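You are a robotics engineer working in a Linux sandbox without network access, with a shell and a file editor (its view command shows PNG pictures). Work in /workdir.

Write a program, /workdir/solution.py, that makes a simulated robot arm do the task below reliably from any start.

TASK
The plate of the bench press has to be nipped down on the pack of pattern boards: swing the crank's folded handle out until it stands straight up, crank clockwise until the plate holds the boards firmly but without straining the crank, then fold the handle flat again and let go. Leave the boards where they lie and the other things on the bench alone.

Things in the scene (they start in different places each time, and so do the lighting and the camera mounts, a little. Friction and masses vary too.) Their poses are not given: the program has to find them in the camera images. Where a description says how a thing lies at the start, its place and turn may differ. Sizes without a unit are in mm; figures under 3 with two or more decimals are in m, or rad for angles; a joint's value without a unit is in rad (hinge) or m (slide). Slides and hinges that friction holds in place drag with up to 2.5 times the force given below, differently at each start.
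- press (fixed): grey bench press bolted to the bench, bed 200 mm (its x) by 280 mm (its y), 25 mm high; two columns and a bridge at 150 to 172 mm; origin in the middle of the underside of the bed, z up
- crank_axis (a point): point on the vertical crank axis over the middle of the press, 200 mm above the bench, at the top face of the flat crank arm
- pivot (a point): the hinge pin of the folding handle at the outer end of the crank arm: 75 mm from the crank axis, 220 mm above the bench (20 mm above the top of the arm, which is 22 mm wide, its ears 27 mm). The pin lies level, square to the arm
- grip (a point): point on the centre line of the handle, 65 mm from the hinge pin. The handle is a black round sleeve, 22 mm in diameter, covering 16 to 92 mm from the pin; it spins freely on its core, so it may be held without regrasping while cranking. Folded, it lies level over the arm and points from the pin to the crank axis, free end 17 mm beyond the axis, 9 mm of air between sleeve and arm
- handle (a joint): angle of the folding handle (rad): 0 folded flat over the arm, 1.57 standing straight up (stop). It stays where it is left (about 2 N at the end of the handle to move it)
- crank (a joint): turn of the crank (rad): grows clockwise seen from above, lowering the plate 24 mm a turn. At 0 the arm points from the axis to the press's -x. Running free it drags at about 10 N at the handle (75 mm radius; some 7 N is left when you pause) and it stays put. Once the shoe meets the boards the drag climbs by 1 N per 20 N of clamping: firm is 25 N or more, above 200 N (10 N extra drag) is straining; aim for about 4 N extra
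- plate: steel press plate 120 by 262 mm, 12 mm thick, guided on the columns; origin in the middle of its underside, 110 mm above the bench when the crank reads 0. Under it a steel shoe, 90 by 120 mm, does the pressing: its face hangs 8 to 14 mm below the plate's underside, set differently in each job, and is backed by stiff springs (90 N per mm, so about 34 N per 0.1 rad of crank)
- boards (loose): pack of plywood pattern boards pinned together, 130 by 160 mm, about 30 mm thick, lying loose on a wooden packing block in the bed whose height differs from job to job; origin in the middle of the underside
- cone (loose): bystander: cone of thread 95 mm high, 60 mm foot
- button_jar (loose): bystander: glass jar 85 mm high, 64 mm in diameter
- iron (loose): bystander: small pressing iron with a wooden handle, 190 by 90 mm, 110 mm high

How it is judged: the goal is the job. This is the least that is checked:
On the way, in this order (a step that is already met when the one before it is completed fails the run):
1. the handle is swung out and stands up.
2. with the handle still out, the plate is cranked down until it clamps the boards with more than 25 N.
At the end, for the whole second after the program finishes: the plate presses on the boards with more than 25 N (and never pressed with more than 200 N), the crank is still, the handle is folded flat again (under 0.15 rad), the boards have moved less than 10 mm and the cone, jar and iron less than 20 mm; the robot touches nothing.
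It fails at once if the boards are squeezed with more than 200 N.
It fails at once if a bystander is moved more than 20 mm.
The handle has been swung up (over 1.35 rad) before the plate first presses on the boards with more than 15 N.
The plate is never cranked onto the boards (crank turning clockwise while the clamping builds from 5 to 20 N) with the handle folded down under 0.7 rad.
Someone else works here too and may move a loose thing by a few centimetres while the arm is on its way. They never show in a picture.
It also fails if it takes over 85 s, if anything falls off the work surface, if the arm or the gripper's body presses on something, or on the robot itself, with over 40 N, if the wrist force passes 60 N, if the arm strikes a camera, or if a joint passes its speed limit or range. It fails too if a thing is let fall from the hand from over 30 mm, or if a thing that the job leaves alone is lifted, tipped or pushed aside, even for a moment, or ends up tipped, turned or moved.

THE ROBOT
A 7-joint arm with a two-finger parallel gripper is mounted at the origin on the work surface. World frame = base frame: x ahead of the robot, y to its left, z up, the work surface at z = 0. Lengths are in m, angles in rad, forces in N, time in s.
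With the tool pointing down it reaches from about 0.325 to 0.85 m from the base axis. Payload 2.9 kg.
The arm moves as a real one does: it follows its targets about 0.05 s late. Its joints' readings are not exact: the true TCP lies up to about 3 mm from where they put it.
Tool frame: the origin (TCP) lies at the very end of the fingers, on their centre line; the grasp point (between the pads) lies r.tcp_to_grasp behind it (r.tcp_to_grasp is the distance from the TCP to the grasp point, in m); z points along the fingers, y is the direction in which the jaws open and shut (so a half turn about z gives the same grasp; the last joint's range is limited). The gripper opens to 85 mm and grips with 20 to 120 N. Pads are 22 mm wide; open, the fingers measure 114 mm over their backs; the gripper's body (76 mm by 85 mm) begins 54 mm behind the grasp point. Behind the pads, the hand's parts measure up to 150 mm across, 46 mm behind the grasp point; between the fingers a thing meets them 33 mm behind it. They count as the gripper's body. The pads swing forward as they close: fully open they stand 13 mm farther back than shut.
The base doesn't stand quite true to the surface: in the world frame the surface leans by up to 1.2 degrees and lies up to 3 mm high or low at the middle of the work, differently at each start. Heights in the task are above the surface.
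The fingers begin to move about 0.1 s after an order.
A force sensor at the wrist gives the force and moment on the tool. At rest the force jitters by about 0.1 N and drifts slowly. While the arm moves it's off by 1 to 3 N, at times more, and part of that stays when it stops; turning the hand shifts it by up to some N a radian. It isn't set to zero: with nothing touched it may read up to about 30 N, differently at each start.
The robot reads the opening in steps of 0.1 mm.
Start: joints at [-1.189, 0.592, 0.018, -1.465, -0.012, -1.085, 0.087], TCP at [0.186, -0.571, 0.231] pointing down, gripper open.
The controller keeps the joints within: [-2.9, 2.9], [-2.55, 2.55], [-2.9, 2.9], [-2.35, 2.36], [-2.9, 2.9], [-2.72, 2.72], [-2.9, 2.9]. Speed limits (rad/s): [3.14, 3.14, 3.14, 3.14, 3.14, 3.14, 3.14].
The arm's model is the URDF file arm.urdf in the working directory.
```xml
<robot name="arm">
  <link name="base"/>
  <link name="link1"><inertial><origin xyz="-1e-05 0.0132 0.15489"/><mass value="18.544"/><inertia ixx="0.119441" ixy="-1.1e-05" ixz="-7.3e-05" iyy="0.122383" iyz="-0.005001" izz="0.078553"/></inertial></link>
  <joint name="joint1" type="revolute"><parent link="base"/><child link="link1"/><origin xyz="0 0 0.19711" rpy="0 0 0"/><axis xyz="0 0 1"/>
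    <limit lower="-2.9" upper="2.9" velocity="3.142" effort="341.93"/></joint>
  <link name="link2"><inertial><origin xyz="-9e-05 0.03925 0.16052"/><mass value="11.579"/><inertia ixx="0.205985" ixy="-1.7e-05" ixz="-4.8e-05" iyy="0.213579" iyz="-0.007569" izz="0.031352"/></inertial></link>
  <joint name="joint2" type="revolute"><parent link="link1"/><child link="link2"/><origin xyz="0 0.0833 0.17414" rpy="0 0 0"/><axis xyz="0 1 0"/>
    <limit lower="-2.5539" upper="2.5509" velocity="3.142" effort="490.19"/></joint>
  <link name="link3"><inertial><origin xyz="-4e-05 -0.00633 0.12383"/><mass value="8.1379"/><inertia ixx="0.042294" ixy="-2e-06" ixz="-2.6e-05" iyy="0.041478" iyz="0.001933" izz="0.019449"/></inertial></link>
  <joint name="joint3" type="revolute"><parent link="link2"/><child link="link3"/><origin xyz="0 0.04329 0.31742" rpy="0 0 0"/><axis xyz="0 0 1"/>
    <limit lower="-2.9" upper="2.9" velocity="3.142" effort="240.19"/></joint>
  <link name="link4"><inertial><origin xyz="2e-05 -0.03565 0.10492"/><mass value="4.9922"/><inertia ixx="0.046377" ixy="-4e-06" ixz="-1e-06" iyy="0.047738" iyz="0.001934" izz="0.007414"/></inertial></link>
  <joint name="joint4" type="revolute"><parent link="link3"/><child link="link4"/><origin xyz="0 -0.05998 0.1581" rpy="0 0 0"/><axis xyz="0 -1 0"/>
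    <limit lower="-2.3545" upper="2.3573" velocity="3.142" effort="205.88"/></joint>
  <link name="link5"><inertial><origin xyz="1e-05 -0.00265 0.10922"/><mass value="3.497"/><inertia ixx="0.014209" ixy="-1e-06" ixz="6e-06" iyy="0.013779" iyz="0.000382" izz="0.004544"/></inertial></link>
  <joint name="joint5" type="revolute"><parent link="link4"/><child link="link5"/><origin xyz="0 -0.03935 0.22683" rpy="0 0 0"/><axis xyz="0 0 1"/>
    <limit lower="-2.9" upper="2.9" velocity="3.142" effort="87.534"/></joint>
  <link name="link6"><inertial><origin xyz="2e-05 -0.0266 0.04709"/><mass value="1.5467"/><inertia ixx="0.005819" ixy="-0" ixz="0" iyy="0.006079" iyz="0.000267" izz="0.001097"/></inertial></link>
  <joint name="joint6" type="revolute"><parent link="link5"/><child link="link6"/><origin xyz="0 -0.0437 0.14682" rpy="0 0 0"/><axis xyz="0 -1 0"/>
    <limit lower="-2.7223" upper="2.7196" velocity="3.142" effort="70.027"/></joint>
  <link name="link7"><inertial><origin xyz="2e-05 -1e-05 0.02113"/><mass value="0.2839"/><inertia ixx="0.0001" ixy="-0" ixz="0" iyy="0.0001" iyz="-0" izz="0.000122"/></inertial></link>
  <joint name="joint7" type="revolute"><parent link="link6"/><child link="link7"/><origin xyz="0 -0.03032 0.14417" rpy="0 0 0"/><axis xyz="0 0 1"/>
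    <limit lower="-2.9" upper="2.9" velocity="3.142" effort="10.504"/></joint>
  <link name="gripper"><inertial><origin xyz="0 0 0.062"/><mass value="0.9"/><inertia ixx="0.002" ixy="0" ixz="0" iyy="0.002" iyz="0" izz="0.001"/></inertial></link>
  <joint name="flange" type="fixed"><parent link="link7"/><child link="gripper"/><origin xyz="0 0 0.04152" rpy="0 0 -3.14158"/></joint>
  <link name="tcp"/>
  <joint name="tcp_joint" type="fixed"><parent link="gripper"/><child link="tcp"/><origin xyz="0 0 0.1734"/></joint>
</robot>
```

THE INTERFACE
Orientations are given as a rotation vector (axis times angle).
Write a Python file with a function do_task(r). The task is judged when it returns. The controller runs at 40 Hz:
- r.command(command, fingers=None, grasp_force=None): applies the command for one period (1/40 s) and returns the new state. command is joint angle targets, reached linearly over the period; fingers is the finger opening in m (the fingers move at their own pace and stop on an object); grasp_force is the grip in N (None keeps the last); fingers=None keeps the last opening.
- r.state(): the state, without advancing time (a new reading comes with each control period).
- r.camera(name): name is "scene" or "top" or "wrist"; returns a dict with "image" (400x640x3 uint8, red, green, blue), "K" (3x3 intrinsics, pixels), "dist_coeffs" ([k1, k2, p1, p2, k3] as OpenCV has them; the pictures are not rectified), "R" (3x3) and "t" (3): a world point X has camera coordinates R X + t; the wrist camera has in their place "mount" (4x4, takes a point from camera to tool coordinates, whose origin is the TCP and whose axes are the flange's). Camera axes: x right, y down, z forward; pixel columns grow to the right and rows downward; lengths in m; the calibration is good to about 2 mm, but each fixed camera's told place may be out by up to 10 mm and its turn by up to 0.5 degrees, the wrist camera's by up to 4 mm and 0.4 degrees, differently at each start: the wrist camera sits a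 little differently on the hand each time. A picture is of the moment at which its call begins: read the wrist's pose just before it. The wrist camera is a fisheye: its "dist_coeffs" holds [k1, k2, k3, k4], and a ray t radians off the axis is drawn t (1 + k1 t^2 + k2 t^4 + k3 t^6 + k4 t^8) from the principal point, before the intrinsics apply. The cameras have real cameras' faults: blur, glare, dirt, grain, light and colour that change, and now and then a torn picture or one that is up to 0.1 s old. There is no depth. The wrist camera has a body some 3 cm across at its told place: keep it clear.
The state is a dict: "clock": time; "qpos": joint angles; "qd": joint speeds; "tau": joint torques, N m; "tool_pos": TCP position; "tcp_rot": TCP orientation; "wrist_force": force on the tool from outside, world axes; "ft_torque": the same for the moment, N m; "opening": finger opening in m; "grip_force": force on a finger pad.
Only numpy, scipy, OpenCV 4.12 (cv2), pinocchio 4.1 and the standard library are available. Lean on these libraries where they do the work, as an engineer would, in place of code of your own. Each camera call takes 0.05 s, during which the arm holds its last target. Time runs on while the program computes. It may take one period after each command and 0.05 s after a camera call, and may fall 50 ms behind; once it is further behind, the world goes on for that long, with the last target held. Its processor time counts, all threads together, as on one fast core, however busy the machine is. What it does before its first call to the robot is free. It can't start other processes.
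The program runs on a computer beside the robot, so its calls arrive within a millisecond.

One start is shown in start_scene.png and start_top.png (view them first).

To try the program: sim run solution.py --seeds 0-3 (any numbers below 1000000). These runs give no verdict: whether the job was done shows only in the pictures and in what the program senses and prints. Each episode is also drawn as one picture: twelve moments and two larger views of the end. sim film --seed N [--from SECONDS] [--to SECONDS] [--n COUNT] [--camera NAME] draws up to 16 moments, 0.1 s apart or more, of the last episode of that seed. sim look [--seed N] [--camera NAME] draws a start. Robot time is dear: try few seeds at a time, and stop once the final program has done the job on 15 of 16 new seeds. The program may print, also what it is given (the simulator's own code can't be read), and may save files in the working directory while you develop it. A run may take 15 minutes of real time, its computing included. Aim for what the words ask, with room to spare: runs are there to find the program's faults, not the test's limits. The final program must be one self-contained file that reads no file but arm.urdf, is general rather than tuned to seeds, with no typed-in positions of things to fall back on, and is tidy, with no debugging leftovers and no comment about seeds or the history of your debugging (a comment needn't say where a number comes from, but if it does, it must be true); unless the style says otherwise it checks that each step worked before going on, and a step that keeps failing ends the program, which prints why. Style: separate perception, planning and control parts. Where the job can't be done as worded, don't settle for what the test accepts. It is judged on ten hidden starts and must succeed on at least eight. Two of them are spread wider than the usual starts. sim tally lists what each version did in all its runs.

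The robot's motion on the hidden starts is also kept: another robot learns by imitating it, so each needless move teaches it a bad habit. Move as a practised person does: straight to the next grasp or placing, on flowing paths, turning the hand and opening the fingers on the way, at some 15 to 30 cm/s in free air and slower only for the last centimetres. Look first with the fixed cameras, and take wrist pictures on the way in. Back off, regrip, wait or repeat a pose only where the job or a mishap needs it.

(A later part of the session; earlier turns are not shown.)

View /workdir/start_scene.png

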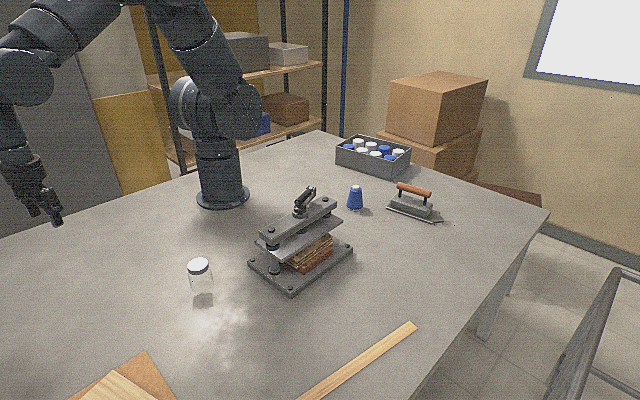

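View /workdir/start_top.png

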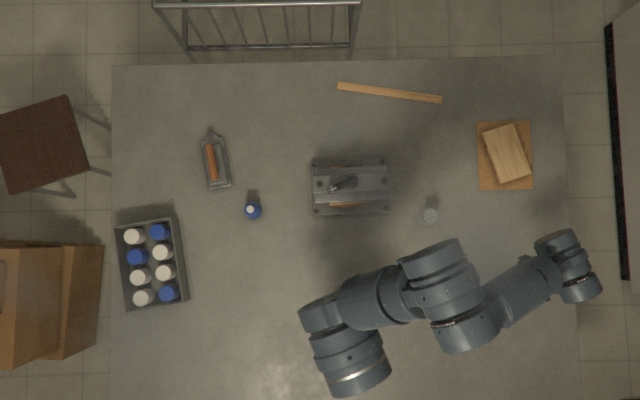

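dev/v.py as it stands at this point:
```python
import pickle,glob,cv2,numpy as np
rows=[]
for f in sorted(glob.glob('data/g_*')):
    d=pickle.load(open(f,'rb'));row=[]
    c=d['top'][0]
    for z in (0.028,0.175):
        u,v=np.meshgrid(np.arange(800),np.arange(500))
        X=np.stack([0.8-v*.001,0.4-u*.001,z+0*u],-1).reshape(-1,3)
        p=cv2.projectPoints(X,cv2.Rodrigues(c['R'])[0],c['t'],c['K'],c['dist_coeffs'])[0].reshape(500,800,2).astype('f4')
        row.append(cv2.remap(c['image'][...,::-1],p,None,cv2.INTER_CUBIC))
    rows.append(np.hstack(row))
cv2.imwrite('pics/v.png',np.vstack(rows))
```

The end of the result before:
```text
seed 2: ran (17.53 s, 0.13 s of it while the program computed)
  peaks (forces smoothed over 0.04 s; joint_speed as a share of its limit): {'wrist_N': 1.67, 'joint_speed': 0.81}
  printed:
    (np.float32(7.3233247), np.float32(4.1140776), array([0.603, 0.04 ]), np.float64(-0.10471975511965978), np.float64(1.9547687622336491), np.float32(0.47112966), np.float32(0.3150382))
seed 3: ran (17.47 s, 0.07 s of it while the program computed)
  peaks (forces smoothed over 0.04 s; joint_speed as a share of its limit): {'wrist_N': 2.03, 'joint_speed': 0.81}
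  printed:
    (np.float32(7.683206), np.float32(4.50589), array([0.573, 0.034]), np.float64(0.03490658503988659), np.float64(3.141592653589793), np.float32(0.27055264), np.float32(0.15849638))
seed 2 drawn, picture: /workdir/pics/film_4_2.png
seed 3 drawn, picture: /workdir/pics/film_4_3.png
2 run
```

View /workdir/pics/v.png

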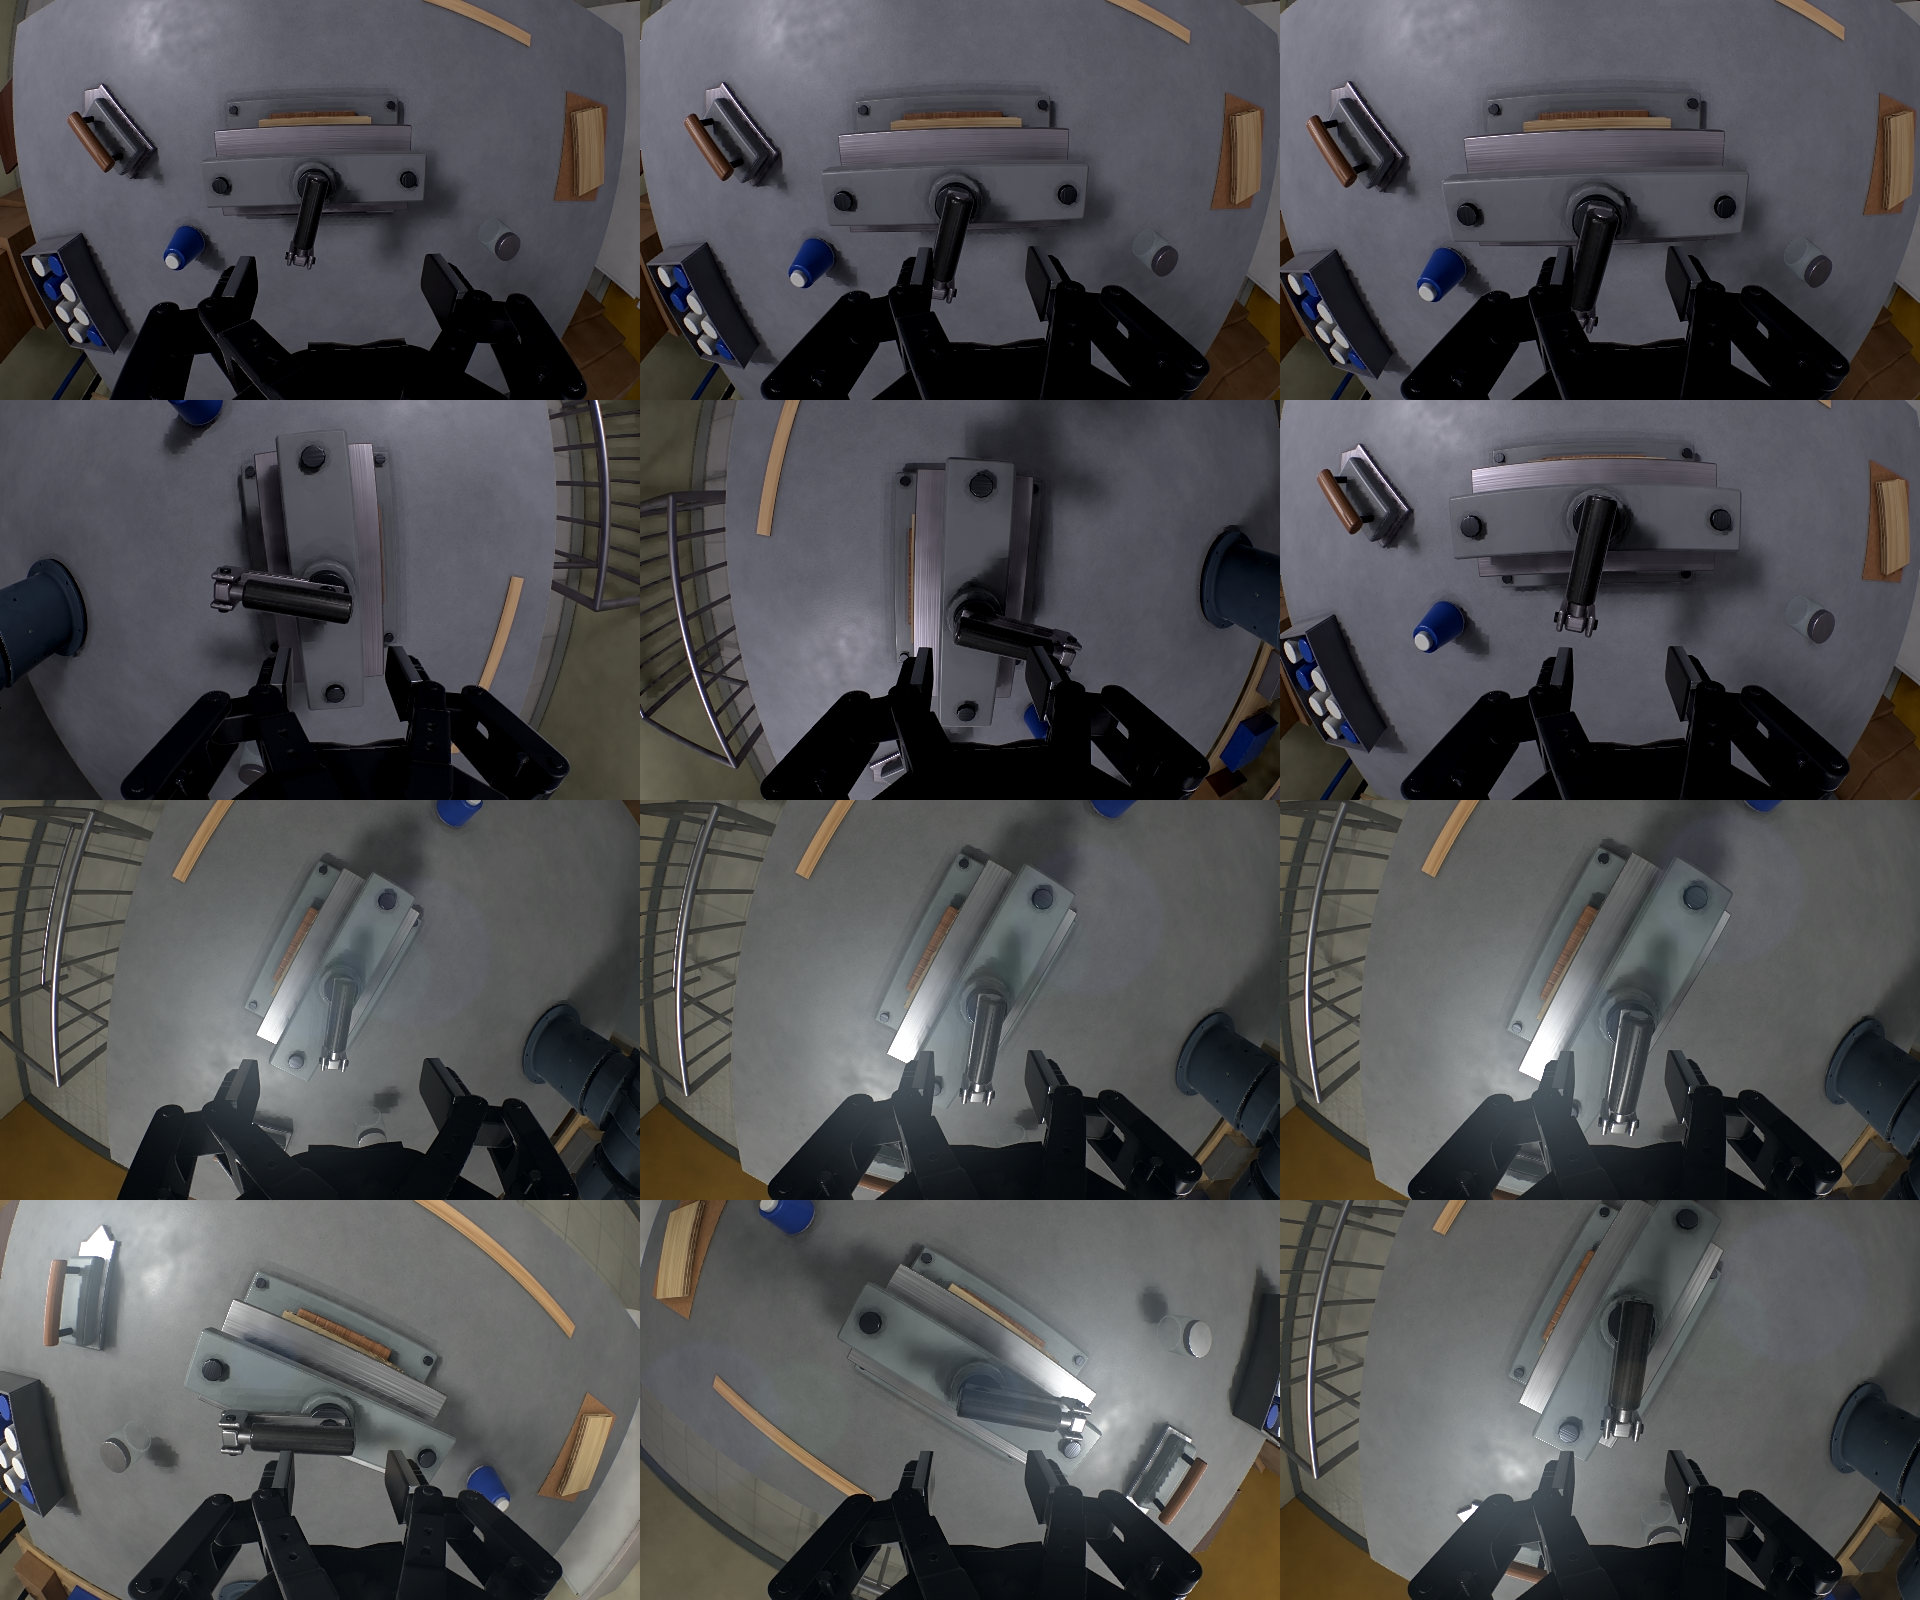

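```bash
cd /workdir; cat > dev/util.py <<'E'
import cv2,numpy as np
def plot(panels,t,path,W=1500,H=220):
    out=[]
    cols=[(0,0,220),(0,150,0),(220,0,0),(0,0,0),(200,0,200),(0,160,220)]
    for p in panels:
        name,Y=p[:2]; tt=np.asarray(p[2] if len(p)>2 else t)
        Y=np.asarray(Y,float).reshape(len(tt),-1); im=np.full((H,W,3),255,'u1'); lo,hi=np.nanmin(Y),np.nanmax(Y); hi+=1e-9
        fx=lambda x:60+(x-tt.min())/(np.ptp(tt))*(W-70); fy=lambda y:H-18-(y-lo)/(hi-lo)*(H-30)
        for v in np.linspace(lo,hi,5): cv2.line(im,(60,int(fy(v))),(W,int(fy(v))),(220,)*3); cv2.putText(im,'%.3g'%v,(2,int(fy(v))+4),0,.4,(0,0,0))
        for v in np.arange(np.ceil(tt.min()),tt.max()): cv2.line(im,(int(fx(v)),0),(int(fx(v)),H-15),(220,)*3); cv2.putText(im,'%d'%v,(int(fx(v)),H-3),0,.4,(0,0,0))
        for k in range(Y.shape[1]): cv2.polylines(im,[np.c_[fx(tt),fy(np.nan_to_num(Y[:,k]))].astype('i4')],False,cols[k%6],1,cv2.LINE_AA)
        cv2.putText(im,name,(70,14),0,.5,(0,0,0)); out.append(im)
    cv2.imwrite(path,np.vstack(out))
E
cat > dev/v.py <<'E'
import pickle,glob,cv2,numpy as np,pinocchio as pin
from util import plot
ims=[];P=[]
for f in sorted(glob.glob('data/w_*')):
    d=pickle.load(open(f,'rb')); xy=d['o'][2]
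    for k,z,ang,sc in ((1,.172,d['o'][3],.0004),(5,.172,d['o'][3],.0004),(5,.22,d['o'][4]+1.4,.0002),(3,.22,d['o'][4]+1.4,.0002)):
        _,s,c=d['V'][k]; T=np.eye(4);T[:3,:3]=pin.exp3(s['tcp_rot']);T[:3,3]=s['tool_pos'];T=np.linalg.inv(T@c['mount'])
        u,v=np.meshgrid(np.arange(900),np.arange(400)); a,b=(200-v)*sc,(450-u)*sc
        if z>.2: b=b-.02
        X=np.stack([xy[0]+a*np.cos(ang)-b*np.sin(ang),xy[1]+a*np.sin(ang)+b*np.cos(ang),z+0*u],-1).reshape(1,-1,3)
        p=cv2.fisheye.projectPoints(X,cv2.Rodrigues(T[:3,:3])[0],T[:3,3].copy(),c['K'],c['dist_coeffs'])[0].reshape(400,900,2).astype('f4')
        ims.append((255*(cv2.remap(c['image'][...,::-1],p,None,cv2.INTER_CUBIC)/255)**.6).astype('u1'))
    L=d['L'];g=lambda k:np.array([s[k] for s in L]);t=g('clock')
    P+=[('F',g('wrist_force')-g('wrist_force')[0],t),('M',g('ft_torque')-g('ft_torque')[0],t),('err',1e3*(g('tool_pos')[2:]-g('cmd')[:-2,:3]),t[2:])]
cv2.imwrite('pics/v.png',np.vstack([np.hstack(ims[i:i+2]) for i in range(0,8,2)]))
plot(P,None,'pics/p.png')
E
python3 dev/v.py
```

View /workdir/pics/v.png

View /workdir/pics/p.png

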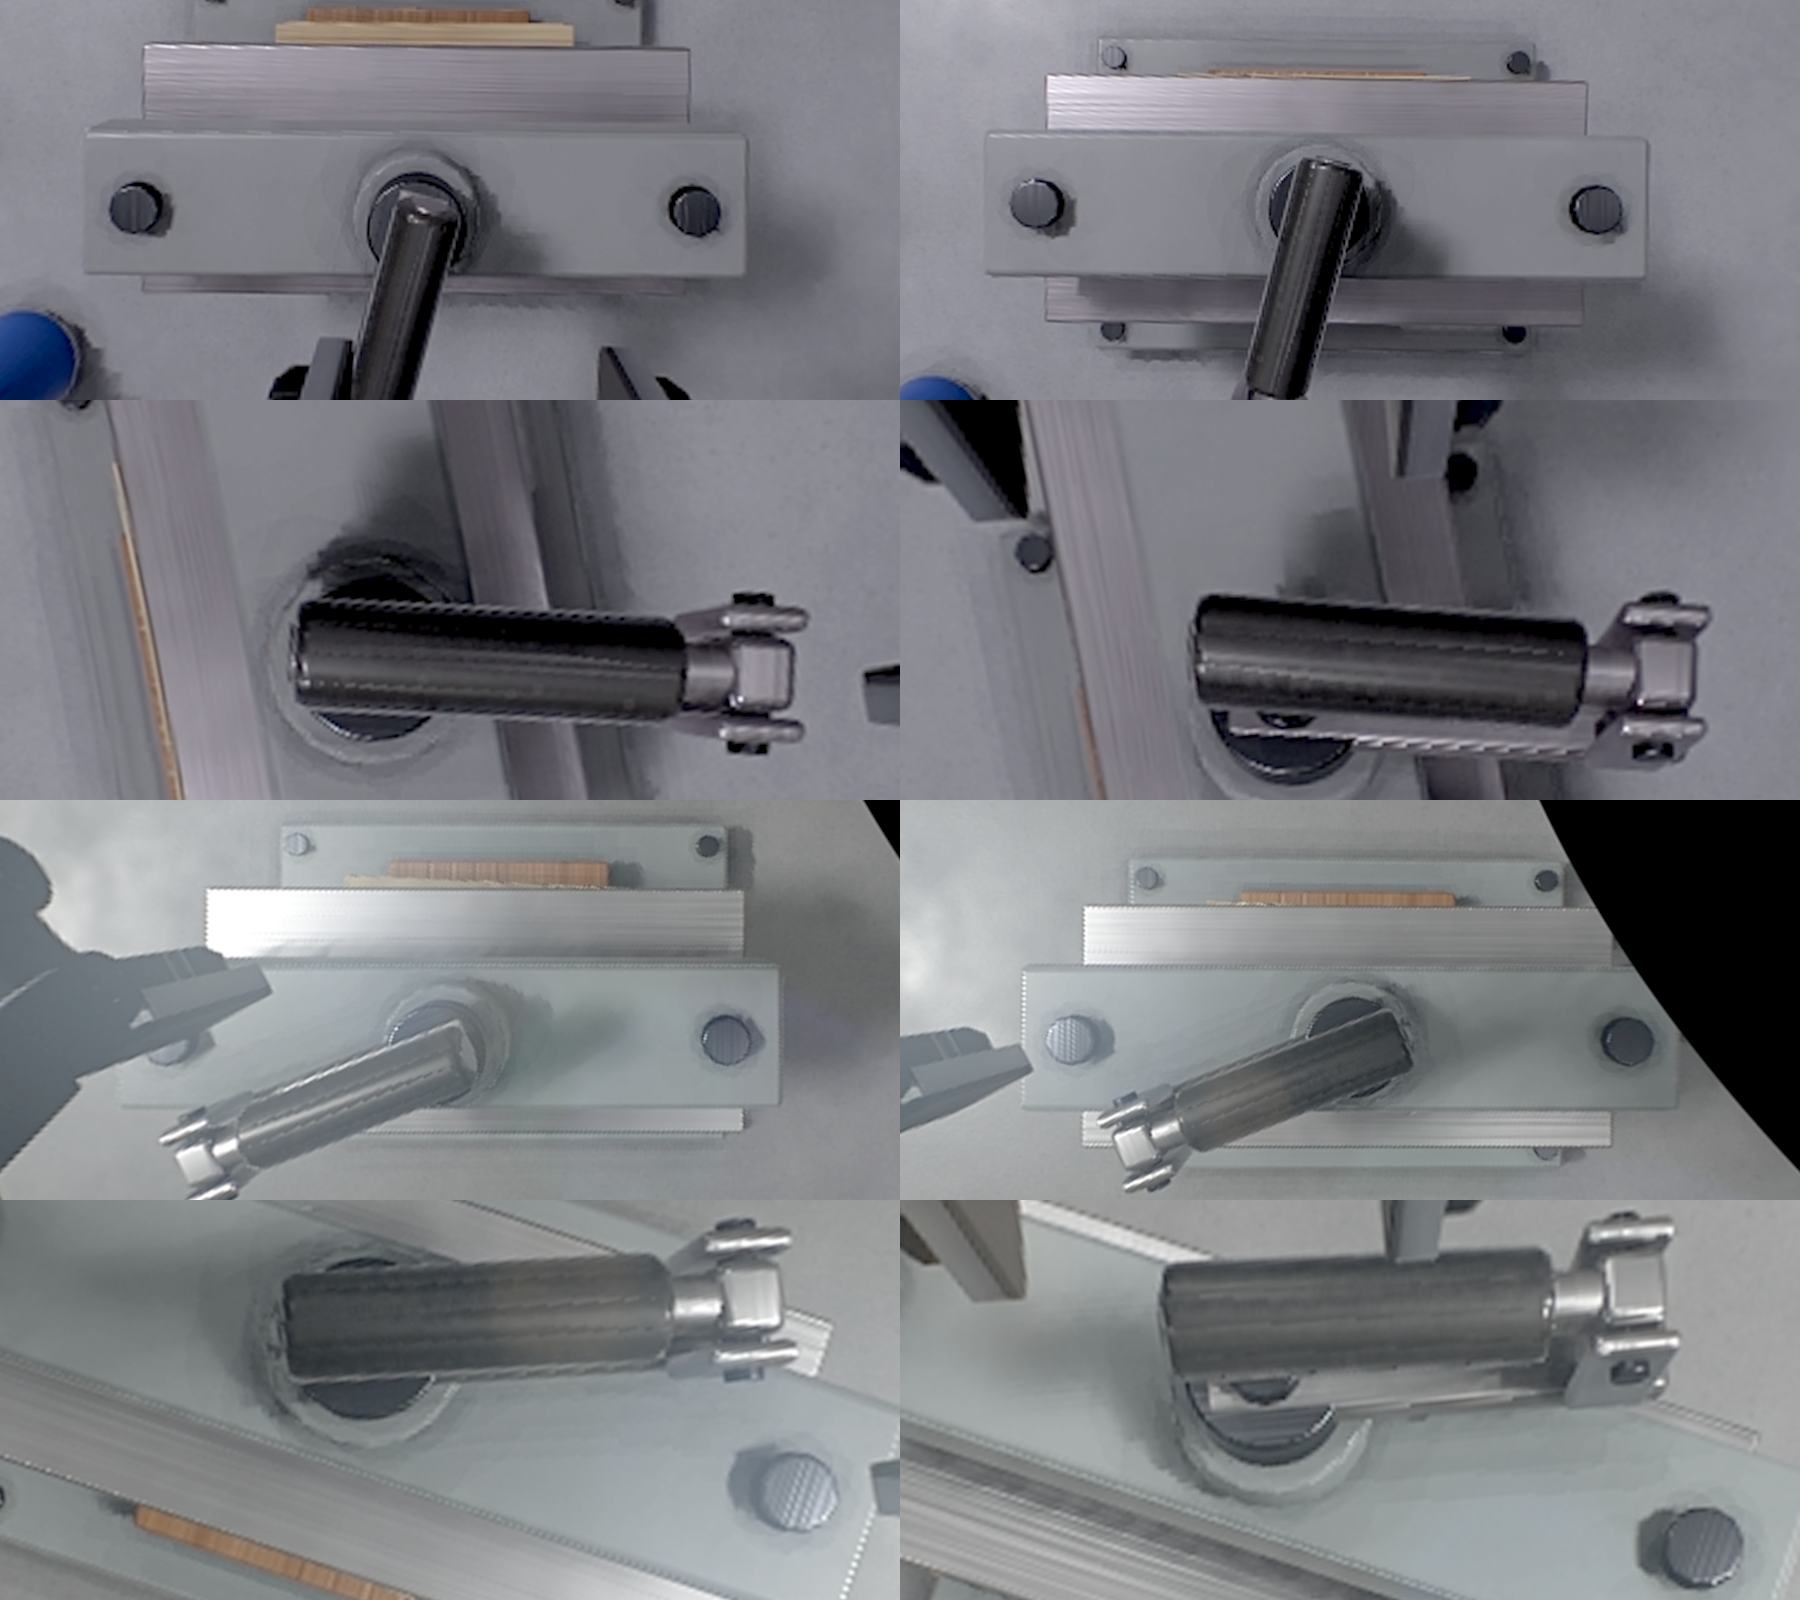

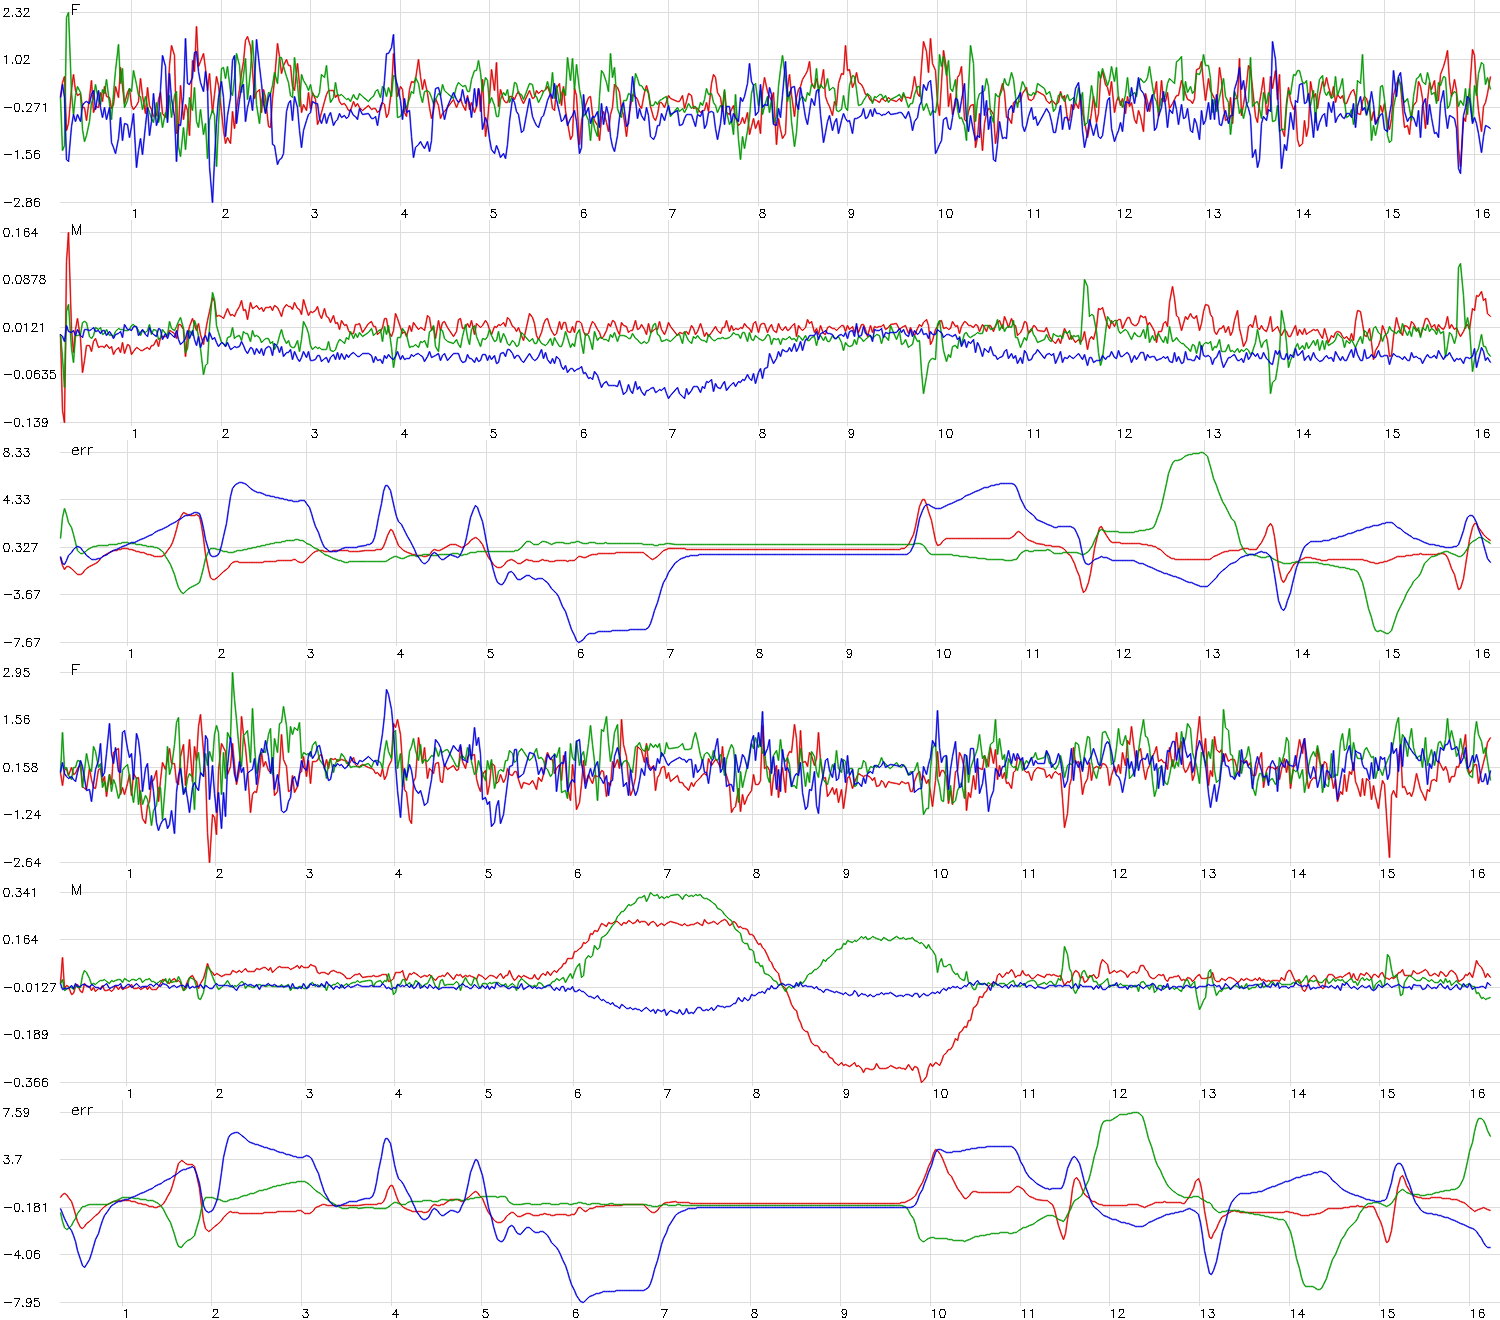

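```bash
cd /workdir; cat > dev/v.py <<'E'
import pickle,glob,cv2,numpy as np,pinocchio as pin
from util import plot
M=pin.buildModelFromUrdf('arm.urdf');D=M.createData()
d=pickle.load(open(sorted(glob.glob('data/w_*'))[0],'rb'))
L=d['L'];g=lambda k:np.array([s[k] for s in L]);t=g('clock');P=[]
q,qc=g('qpos'),g('qc'); G=np.array([pin.computeGeneralizedGravity(M,D,x).copy() for x in q]); tau=g('tau')-G
for j in range(7):
    v=np.gradient(qc[:,j])*40
    P.append(('j%d err mrad(red), vel cmd (green) vel(blue), tau/5 (black)'%(j+1),np.c_[1e3*(qc[:-2,j]-q[2:,j]),np.clip(v[:-2]*50,-15,15),np.clip(g('qd')[2:,j]*50,-15,15),np.clip(tau[2:,j]/5,-20,20)]))
plot(P,t[2:],'pics/p.png',1800,250)
E
python3 dev/v.py
```

View /workdir/pics/p.png

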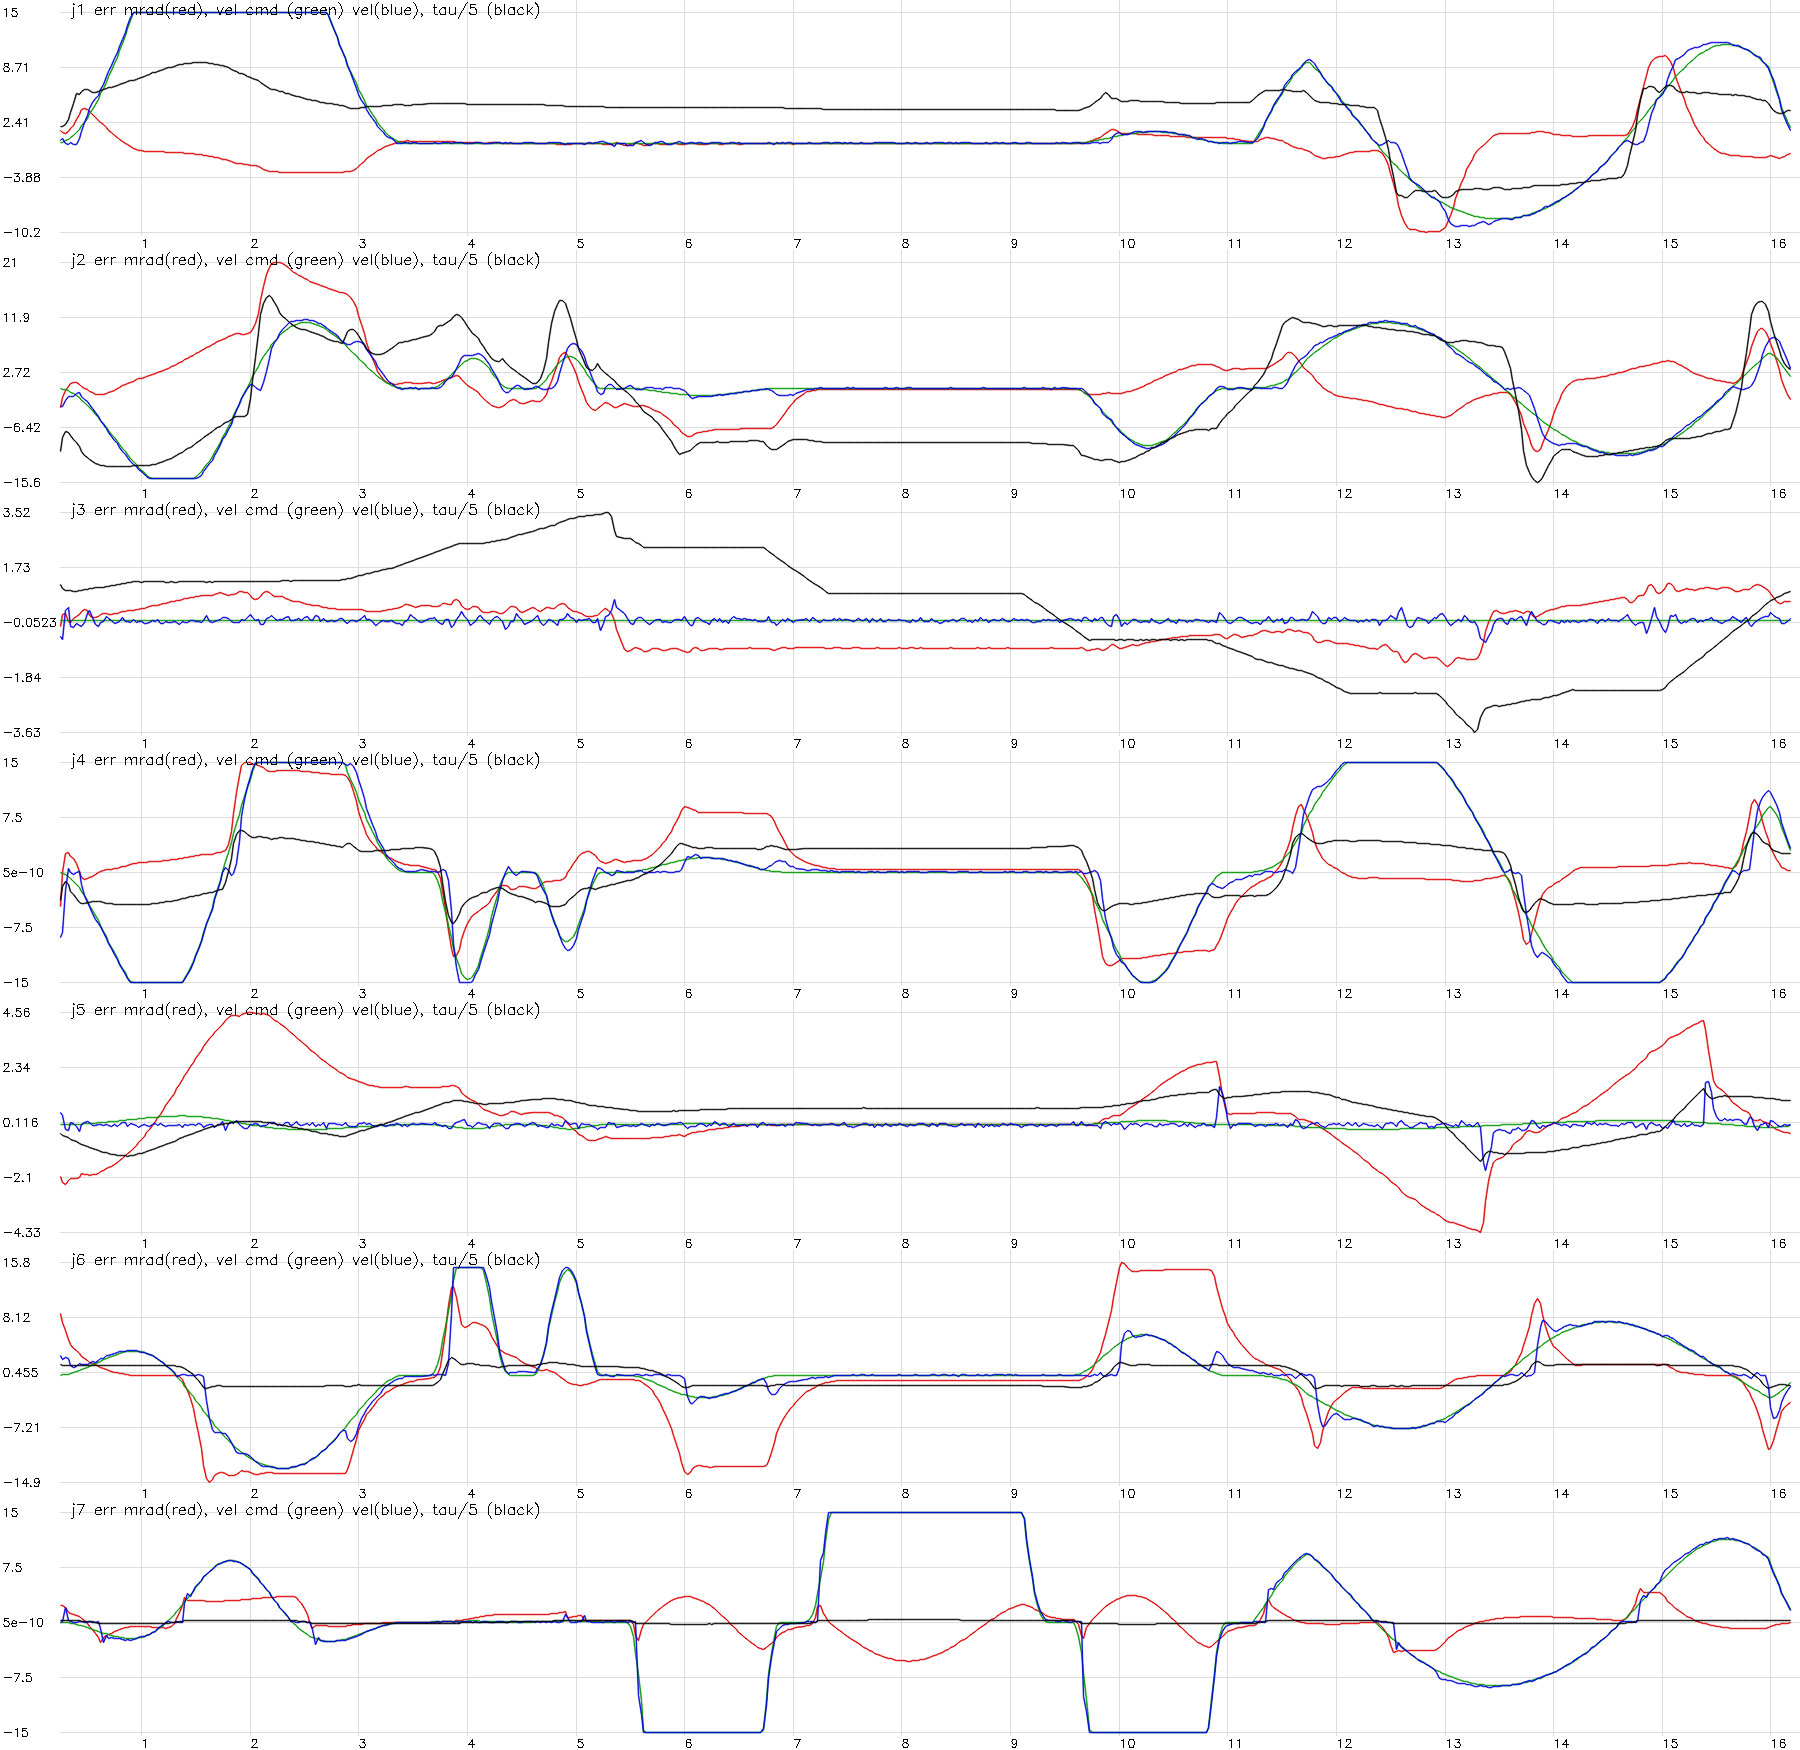

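```bash
cd /workdir; cat > dev/ident.py <<'E'
import pickle,glob,cv2,numpy as np,pinocchio as pin
from util import plot
np.set_printoptions(precision=3,suppress=True,linewidth=160)
M=pin.buildModelFromUrdf('arm.urdf');D=M.createData()
for f in sorted(glob.glob('data/w_*')):
  d=pickle.load(open(f,'rb'))
  L=d['L'];g=lambda k:np.array([s[k] for s in L]);t=g('clock');P=[]
  q,qc,qd=g('qpos'),g('qc'),g('qd'); G=np.array([pin.computeGeneralizedGravity(M,D,x).copy() for x in q]); tau=g('tau')-G
  tf=np.arange(t[0],t[-1],.005); I=lambda tt,y:np.stack([np.interp(tt,t,y[:,j]) for j in range(7)],1)
  for j in range(7):
    best=None
    for dl in np.arange(0,.07,.005):
      c=I(tf-dl,qc); v=np.gradient(c,axis=0)/.005; e=c-I(tf,q)
      for th in (.2,.25,.3,.35):
        gate=np.abs(v).max(1)<th; ie=np.cumsum(e[:,j]*gate)*.005
        S=lambda y:np.interp(t,tf,y)
        A=np.c_[S(e[:,j]),S(v[:,j]),qd[:,j],S(ie)]; k=6
        dA=A[k:]-A[:-k]; b=tau[k:,j]-tau[:-k,j]; x=np.linalg.lstsq(dA[5:-5],b[5:-5],rcond=None)[0]; r=np.std((dA@x-b)[5:-5])
        if best is None or r<best[0]: best=(r,np.std(b),dl,th,*x)
    acc=np.gradient(qd,axis=0)*40; dyn=np.array([pin.rnea(M,D,*x).copy() for x in zip(q,qd,acc)])-G
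    m=np.abs(qd[:,j])>.02
    fr=np.linalg.lstsq(np.c_[np.sign(qd[:,j]),qd[:,j],acc[:,j],1+0*t][m],(tau-dyn)[m,j],rcond=None)[0] if m.sum()>20 else None
    print(j+1,np.array(best),'fric',fr)
  print(np.diag(pin.crba(M,D,q[-1])),q[-1])
E
python3 dev/ident.py
```

```text
1 [    1.143     6.079     0.045     0.3    4486.427   367.652  -364.526 18350.546] fric [22.925 21.914  6.946  0.179]
2 [    3.075    17.664     0.05      0.3    6036.463   513.69   -449.583 26176.807] fric [42.213 38.019 21.658 -1.385]
3 [    0.388     1.092     0.055     0.3    1968.836    -0.      -55.7   12910.16 ] fric None
4 [    0.854     8.795     0.045     0.3    2786.103   122.87   -120.02  11135.382] fric [16.189 13.472  3.845 -0.215]
5 [   0.087    0.905    0.055    0.3   1225.579   28.45   -25.915 4982.915] fric None
6 [   0.154    2.966    0.045    0.3    992.129   25.78   -24.998 3954.849] fric [ 6.927  3.158  0.879 -0.056]
7 [   0.16     0.46     0.045    0.3    392.594    5.012   -5.464 2036.495] fric [0.817 0.303 0.036 0.001]
[2.729 5.261 1.18  1.085 0.078 0.075 0.001] [ 0.23   0.394  0.019 -1.654 -0.008 -1.092  0.251]
1 [    1.185     7.447     0.045     0.3    4520.359   376.294  -372.814 18745.725] fric [22.99  22.876  7.492 -0.927]
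2 [    3.017    19.935     0.05      0.3    6055.351   520.081  -458.758 27601.151] fric [43.437 33.185 21.711 -0.275]
3 [    0.031     0.343     0.05      0.3     -53.155     0.        0.344 13745.878] fric None
4 [    0.809     8.852     0.045     0.3    2816.608   118.945  -117.546 11440.515] fric [16.194 13.534  4.086  0.005]
5 [   0.092    0.935    0.045    0.3   1197.8     18.958  -26.534 4953.662] fric None
6 [   0.141    2.959    0.045    0.3    994.115   25.281  -24.599 4043.544] fric [ 6.917  3.216  0.901 -0.006]
7 [   0.148    0.362    0.045    0.3    385.696    5.313   -5.747 2273.816] fric [ 0.815  0.304  0.035 -0.   ]
[4.242 6.213 1.171 1.049 0.086 0.075 0.001] [ 0.249  0.62   0.02  -1.281 -0.009 -1.244  1.451]
```

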